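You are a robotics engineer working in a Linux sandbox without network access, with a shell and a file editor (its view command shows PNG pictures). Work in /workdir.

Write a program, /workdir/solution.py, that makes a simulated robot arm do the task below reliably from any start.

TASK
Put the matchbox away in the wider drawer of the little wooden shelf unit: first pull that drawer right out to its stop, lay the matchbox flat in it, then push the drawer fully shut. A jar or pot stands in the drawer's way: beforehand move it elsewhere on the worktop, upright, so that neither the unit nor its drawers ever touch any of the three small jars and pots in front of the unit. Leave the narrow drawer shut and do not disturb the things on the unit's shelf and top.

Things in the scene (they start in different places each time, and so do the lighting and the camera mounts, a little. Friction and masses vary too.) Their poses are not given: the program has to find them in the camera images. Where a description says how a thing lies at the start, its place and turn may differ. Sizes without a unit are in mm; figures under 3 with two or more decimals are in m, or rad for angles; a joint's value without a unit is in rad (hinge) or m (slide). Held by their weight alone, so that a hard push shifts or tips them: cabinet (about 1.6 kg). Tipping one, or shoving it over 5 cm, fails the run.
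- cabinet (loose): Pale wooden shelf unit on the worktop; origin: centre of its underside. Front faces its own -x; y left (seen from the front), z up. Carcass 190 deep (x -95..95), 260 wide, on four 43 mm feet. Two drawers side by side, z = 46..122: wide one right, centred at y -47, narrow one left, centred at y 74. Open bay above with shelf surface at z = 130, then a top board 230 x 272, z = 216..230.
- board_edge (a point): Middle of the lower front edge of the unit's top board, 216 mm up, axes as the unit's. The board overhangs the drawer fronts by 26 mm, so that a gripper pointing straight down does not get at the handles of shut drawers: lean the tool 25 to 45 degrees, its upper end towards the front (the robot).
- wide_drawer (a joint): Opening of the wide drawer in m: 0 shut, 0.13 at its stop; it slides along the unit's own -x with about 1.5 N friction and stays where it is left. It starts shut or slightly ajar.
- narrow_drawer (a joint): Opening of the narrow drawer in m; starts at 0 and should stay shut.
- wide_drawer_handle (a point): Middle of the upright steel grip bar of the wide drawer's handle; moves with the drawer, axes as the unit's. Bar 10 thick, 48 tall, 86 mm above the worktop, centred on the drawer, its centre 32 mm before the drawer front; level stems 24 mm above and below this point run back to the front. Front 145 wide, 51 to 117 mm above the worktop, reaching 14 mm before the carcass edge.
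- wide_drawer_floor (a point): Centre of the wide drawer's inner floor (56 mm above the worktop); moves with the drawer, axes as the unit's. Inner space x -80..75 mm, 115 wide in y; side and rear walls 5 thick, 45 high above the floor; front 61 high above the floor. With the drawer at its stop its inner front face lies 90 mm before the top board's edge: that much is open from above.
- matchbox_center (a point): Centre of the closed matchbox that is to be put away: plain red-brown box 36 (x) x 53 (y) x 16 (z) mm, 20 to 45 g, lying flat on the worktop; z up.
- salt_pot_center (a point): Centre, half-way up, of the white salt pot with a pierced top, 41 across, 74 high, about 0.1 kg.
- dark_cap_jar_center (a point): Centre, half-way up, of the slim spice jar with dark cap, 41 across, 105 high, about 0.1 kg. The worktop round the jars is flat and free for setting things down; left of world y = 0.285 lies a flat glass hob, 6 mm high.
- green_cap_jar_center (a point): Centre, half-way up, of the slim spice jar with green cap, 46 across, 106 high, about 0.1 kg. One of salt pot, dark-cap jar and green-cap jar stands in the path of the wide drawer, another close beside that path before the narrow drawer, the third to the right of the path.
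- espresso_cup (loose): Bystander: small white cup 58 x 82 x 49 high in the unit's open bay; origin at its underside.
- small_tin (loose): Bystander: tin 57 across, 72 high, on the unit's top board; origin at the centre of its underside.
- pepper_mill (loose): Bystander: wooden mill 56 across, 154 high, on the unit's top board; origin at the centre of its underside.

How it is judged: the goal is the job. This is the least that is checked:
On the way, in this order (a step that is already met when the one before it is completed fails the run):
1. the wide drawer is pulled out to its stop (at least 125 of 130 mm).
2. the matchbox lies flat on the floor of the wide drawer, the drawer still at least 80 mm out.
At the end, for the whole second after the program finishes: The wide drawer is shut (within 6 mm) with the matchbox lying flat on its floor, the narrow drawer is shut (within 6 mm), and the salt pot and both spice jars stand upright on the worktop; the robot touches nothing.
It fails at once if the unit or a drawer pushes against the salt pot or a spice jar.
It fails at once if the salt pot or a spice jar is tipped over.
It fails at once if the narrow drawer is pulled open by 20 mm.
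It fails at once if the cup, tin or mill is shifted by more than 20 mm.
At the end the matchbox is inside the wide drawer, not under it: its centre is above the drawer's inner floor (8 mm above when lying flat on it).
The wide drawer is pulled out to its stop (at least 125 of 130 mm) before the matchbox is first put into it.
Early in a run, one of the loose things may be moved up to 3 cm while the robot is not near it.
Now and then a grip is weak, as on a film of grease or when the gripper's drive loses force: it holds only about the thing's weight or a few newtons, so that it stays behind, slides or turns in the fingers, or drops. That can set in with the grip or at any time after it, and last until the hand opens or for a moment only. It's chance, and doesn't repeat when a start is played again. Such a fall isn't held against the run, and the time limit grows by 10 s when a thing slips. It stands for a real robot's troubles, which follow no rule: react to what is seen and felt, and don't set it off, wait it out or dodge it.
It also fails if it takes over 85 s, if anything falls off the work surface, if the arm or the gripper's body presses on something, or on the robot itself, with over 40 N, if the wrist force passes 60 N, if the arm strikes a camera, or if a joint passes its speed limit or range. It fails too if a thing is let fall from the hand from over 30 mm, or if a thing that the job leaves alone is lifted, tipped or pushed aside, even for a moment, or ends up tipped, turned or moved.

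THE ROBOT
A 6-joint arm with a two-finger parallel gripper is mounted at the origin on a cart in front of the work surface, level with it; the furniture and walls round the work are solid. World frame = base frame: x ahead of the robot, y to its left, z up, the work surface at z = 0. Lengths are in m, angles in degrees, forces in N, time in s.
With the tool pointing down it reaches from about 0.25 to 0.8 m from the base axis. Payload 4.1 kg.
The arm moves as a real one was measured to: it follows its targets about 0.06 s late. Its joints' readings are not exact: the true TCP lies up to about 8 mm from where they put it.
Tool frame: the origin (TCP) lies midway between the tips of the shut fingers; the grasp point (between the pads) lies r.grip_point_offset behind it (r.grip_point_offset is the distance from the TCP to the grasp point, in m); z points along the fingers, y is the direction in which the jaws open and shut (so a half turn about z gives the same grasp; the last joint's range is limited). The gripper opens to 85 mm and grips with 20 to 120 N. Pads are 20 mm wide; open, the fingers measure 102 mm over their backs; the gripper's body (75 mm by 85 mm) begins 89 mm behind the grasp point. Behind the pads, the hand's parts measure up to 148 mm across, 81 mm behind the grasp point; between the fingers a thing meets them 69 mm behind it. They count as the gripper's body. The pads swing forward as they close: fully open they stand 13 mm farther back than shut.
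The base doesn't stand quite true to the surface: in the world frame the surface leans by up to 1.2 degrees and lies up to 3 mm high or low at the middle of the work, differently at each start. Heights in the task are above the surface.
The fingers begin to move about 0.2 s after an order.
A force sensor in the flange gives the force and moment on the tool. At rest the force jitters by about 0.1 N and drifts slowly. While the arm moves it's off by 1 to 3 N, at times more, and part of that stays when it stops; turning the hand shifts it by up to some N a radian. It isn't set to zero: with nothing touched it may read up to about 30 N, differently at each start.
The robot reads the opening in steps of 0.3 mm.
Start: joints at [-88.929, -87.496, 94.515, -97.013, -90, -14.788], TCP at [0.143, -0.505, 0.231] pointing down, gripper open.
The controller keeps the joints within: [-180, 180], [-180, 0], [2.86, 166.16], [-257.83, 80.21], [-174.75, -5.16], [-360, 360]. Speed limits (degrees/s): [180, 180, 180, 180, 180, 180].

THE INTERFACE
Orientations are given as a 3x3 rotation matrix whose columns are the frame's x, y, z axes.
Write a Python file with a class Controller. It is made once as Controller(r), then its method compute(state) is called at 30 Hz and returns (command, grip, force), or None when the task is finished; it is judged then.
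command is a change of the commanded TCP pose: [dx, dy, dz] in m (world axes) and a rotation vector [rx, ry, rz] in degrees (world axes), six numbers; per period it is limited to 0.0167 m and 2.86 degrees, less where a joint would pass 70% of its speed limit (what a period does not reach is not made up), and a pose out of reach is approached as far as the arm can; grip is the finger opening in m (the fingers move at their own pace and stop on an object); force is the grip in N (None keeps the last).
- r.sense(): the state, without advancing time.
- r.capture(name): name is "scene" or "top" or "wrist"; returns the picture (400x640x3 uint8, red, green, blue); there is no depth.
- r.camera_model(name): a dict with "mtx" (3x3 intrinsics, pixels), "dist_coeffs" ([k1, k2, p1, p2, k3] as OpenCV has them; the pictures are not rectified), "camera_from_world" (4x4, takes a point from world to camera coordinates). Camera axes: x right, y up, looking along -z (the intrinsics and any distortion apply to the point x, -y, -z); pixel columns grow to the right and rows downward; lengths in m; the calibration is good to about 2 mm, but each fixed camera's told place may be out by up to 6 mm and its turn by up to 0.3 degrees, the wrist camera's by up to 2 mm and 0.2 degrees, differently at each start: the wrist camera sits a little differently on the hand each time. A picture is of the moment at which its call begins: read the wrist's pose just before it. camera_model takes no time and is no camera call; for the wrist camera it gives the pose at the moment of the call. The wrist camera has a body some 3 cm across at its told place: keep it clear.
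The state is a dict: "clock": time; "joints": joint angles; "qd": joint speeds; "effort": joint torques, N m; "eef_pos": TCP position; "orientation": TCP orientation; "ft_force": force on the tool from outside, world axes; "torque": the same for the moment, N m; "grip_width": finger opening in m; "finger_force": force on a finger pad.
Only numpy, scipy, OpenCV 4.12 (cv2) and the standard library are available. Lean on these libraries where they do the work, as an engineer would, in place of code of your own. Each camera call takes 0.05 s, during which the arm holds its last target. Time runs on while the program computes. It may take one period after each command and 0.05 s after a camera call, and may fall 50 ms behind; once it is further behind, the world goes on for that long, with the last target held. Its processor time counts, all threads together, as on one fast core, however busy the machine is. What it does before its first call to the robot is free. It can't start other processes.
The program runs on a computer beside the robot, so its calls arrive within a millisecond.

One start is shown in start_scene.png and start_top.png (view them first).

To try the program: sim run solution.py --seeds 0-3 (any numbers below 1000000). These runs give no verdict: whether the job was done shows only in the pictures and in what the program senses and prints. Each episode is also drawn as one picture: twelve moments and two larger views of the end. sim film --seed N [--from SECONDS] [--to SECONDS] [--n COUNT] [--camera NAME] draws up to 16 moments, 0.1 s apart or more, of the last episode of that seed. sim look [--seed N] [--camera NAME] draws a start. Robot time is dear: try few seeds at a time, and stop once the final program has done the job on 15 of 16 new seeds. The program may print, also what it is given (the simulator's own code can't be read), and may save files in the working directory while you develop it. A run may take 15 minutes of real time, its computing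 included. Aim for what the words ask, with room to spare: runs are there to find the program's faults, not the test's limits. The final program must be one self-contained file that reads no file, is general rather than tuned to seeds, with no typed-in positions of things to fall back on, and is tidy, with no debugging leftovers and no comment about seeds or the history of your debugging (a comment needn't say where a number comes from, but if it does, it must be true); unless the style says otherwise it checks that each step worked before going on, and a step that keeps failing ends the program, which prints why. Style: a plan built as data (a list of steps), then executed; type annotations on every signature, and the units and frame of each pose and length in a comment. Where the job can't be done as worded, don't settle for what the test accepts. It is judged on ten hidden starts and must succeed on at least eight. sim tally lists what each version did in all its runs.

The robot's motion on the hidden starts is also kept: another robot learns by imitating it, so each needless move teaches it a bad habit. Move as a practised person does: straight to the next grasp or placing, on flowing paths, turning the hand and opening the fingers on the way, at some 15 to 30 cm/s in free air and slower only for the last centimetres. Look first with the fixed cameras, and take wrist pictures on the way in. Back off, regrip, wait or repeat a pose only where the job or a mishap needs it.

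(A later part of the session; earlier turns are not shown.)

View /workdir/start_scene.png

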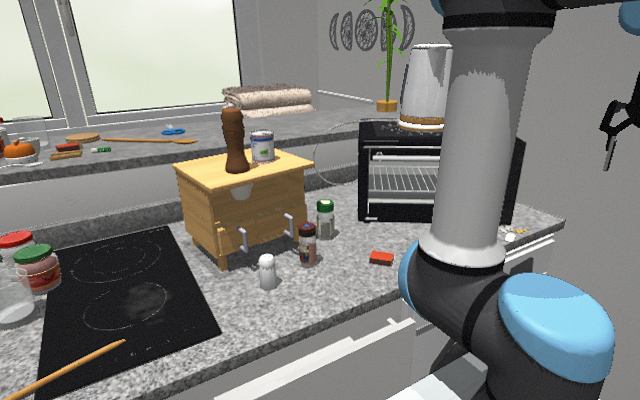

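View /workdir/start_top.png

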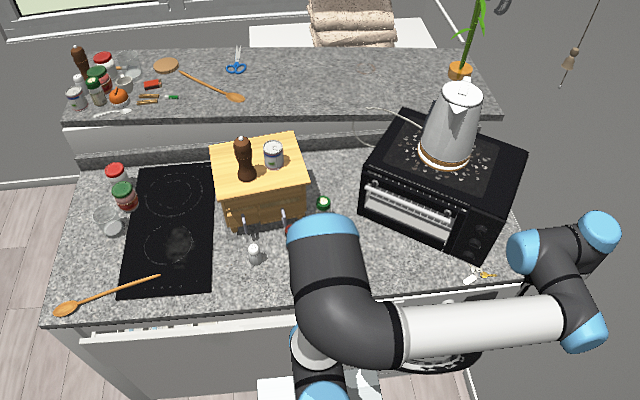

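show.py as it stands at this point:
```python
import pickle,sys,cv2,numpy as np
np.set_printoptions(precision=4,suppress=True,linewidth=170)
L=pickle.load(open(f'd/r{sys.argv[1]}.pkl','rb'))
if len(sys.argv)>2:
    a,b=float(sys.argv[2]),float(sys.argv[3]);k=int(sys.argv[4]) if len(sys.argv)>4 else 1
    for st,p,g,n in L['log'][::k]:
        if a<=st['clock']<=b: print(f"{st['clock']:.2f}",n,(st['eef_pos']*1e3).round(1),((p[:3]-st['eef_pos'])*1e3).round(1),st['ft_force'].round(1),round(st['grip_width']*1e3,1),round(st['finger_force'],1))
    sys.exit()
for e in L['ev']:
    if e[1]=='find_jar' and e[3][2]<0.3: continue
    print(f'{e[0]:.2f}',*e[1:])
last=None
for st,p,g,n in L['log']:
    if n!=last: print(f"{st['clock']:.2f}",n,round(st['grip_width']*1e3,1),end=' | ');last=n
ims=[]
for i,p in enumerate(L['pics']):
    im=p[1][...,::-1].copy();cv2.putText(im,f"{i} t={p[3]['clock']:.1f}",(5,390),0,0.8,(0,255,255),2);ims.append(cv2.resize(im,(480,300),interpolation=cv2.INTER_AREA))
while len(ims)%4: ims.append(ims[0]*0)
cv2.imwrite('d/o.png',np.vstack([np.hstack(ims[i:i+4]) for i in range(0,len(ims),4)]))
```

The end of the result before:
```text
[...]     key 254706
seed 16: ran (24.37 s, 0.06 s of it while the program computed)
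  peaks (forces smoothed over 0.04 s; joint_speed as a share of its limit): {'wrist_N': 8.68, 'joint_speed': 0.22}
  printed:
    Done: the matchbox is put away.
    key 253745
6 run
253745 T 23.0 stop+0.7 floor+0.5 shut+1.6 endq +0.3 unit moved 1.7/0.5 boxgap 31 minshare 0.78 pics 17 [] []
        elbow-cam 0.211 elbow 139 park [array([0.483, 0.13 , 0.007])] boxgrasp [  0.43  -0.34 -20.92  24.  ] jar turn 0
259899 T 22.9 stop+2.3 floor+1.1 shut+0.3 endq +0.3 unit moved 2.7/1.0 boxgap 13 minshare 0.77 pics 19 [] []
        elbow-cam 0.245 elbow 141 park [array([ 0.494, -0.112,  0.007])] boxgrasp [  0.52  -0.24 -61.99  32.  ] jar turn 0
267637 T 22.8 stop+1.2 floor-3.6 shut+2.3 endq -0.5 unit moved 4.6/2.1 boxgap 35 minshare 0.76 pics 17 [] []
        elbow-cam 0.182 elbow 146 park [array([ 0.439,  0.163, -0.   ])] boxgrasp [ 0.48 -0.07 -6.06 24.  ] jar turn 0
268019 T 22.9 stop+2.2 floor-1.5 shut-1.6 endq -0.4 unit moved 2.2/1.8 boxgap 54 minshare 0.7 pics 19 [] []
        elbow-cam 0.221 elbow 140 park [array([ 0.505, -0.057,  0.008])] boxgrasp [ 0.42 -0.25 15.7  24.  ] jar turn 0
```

```bash
cd /workdir; python3 show.py 282203 | grep -v grasp_gap; cp d/o.png d/o3.png; echo; python3 show.py 254706 | grep -v grasp_gap
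```

View /workdir/d/o3.png

View /workdir/d/o.png

```text
0.10 fit_unit 1 (array([ 0.717 ,  0.1111, -0.0007,  8.2005, -0.1402, -0.1902,  0.001 ]), 0.9) 0.075
0.10 find_jar 1 ('green-cap jar', array([ 0.6065, -0.0743, -0.0005]), 0.66) 0.01
0.10 find_jar 1 ('green-cap jar', array([ 0.6085, -0.0754, -0.0005]), 0.43) 0.009
0.10 find_jar 1 ('dark-cap jar', array([ 0.5104,  0.0066, -0.001 ]), 0.3) 0.008
0.10 find_jar 1 ('salt pot', array([ 0.4868,  0.1657, -0.0015]), 0.5) 0.014
0.10 find_jar 1 ('salt pot', array([ 0.4909,  0.1616, -0.0015]), 0.58) 0.019
0.10 find_box 1 None 0.013
0.15 find_box 1 (array([ 0.4442, -0.199 , -0.0006]), np.float64(133.7)) 0.012
1.97 find_box 2 (array([ 0.4451, -0.2069, -0.0006]), np.float64(133.2)) 0.02
2.68 fit_unit 3 (array([ 0.7202,  0.1038,  0.0043,  8.2915, -0.1393, -0.1983,  0.0006]), 0.92) 0.023
2.68 find_jar 3 ('green-cap jar', array([ 0.6092, -0.0828,  0.0046]), 0.87) 0.004
2.68 find_jar 3 ('salt pot', array([0.4939, 0.1535, 0.0035]), 0.95) 0.005
2.90 fit_unit 4 (array([ 0.7202,  0.1037,  0.0053,  8.3841, -0.1454, -0.2172,  0.0009]), 0.96) 0.025
2.90 find_jar 4 ('green-cap jar', array([ 0.6087, -0.0827,  0.0056]), 0.88) 0.005
2.90 find_jar 4 ('salt pot', array([0.4941, 0.1534, 0.0044]), 0.98) 0.007
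3.42 fit_unit 5 (array([ 0.7202,  0.1038,  0.0056,  8.4679, -0.1584, -0.233 ,  0.0011]), 0.95) 0.024
3.42 find_jar 5 ('green-cap jar', array([ 0.6087, -0.0825,  0.0059]), 0.88) 0.004
3.42 find_jar 5 ('salt pot', array([0.4942, 0.1532, 0.0046]), 0.98) 0.007
3.67 fit_unit 6 (array([ 0.7202,  0.1038,  0.0056,  8.4851, -0.1656, -0.2574,  0.0012]), 0.96) 0.027
3.67 find_jar 6 ('green-cap jar', array([ 0.6085, -0.0825,  0.006 ]), 0.88) 0.005
3.67 find_jar 6 ('salt pot', array([0.4942, 0.1531, 0.0046]), 0.98) 0.006
4.18 fit_unit 7 (array([ 0.7202,  0.1037,  0.0055,  8.445 , -0.1753, -0.2681,  0.0013]), 0.94) 0.026
4.18 find_jar 7 ('green-cap jar', array([ 0.6086, -0.0825,  0.0059]), 0.88) 0.004
4.18 find_jar 7 ('salt pot', array([0.4943, 0.1532, 0.0045]), 0.97) 0.006
4.43 fit_unit 8 (array([ 0.7202,  0.1038,  0.0055,  8.4928, -0.1863, -0.2966,  0.0012]), 0.96) 0.025
4.43 find_jar 8 ('green-cap jar', array([ 0.6086, -0.0825,  0.0059]), 0.88) 0.004
4.43 find_jar 8 ('salt pot', array([0.4943, 0.1532, 0.0043]), 0.98) 0.006
0.00 survey 85.5 | 0.18 grasp_jar 85.5 | 4.38 None 85.5 | 

0.10 fit_unit 1 (array([ 0.7323,  0.0797, -0.0019, -0.5076, -0.1516,  0.6502,  0.0093]), 0.85) 0.08
0.10 find_jar 1 ('green-cap jar', array([ 0.6138, -0.1015, -0.0042]), 0.65) 0.011
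0.10 find_jar 1 ('green-cap jar', array([ 0.6175, -0.1032, -0.0042]), 0.87) 0.01
0.10 find_jar 1 ('dark-cap jar', array([ 0.5112,  0.0393, -0.0029]), 0.74) 0.009
0.10 find_jar 1 ('salt pot', array([ 0.5381,  0.1623, -0.0015]), 0.56) 0.017
0.10 find_jar 1 ('salt pot', array([ 0.5402,  0.1601, -0.0015]), 0.8) 0.017
0.10 find_box 1 (array([ 0.4646, -0.1787, -0.0055]), np.float64(128.2)) 0.015
0.15 find_box 1 (array([ 0.4631, -0.1889, -0.0056]), np.float64(40.7)) 0.014
2.03 find_box 2 (array([ 0.4696, -0.186 , -0.0056]), np.float64(41.1)) 0.013
2.75 fit_unit 3 (array([ 0.735 ,  0.0822,  0.    , -0.2136, -0.149 ,  0.6259,  0.0042]), 0.33) 0.051
2.85 fit_unit 5 (array([ 0.7318,  0.0801, -0.0025, -0.5172, -0.1678,  0.7716,  0.0095]), 0.78) 0.071
2.85 fit_unit 5 (array([ 0.7349,  0.0823, -0.001 , -0.2709, -0.1638,  0.747 ,  0.0036]), 0.36) 0.025
3.23 fit_unit 6 (array([ 0.7356,  0.0824,  0.0048, -0.4509, -0.1375,  0.7495,  0.0077]), 0.65) 0.041
3.33 fit_unit 8 (array([ 0.7327,  0.0804, -0.0031, -0.4616, -0.1916,  0.8845,  0.0098]), 0.79) 0.092
3.33 fit_unit 8 (array([ 0.7358,  0.0826,  0.0049, -0.4482, -0.1585,  0.8573,  0.0079]), 0.63) 0.038
3.33 find_jar 8 ('dark-cap jar', array([0.5172, 0.0395, 0.0037]), 0.54) 0.005
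3.33 find_jar 8 ('salt pot', array([0.5448, 0.1631, 0.0056]), 0.97) 0.007
3.33 find_jar 8 ('dark-cap jar', array([0.5173, 0.0397, 0.0037]), 0.47) 0.009
3.58 fit_unit 9 (array([ 0.7382,  0.0833,  0.0049, -0.0873, -0.1585,  0.8685,  0.0108]), 0.82) 0.028
3.58 find_jar 9 ('dark-cap jar', array([0.5174, 0.0396, 0.0037]), 0.54) 0.005
3.58 find_jar 9 ('salt pot', array([0.5448, 0.162 , 0.0056]), 0.98) 0.007
3.58 find_jar 9 ('dark-cap jar', array([0.5173, 0.0397, 0.0037]), 0.47) 0.008
4.17 fit_unit 10 (array([ 0.7371,  0.0838,  0.0077,  0.1279, -0.1602,  0.8777,  0.0112]), 0.77) 0.025
4.17 find_jar 10 ('dark-cap jar', array([0.5159, 0.0396, 0.0064]), 0.52) 0.005
4.17 find_jar 10 ('salt pot', array([0.5434, 0.1622, 0.0084]), 0.96) 0.009
4.17 find_jar 10 ('dark-cap jar', array([0.5158, 0.0393, 0.0064]), 0.44) 0.009
4.42 fit_unit 11 (array([ 0.7384,  0.0839,  0.0048,  0.1982, -0.167 ,  0.8884,  0.0114]), 0.8) 0.033
4.42 find_jar 11 ('dark-cap jar', array([0.5174, 0.0396, 0.0034]), 0.55) 0.006
4.42 find_jar 11 ('salt pot', array([0.5446, 0.1622, 0.0054]), 0.98) 0.007
4.42 find_jar 11 ('dark-cap jar', array([0.5171, 0.0394, 0.0034]), 0.47) 0.009
0.00 survey 85.5 | 0.18 grasp_jar 85.5 | 3.53 withdraw 85.5 | 3.75 grasp_jar 68.9 | 4.37 None 68.9 |
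```

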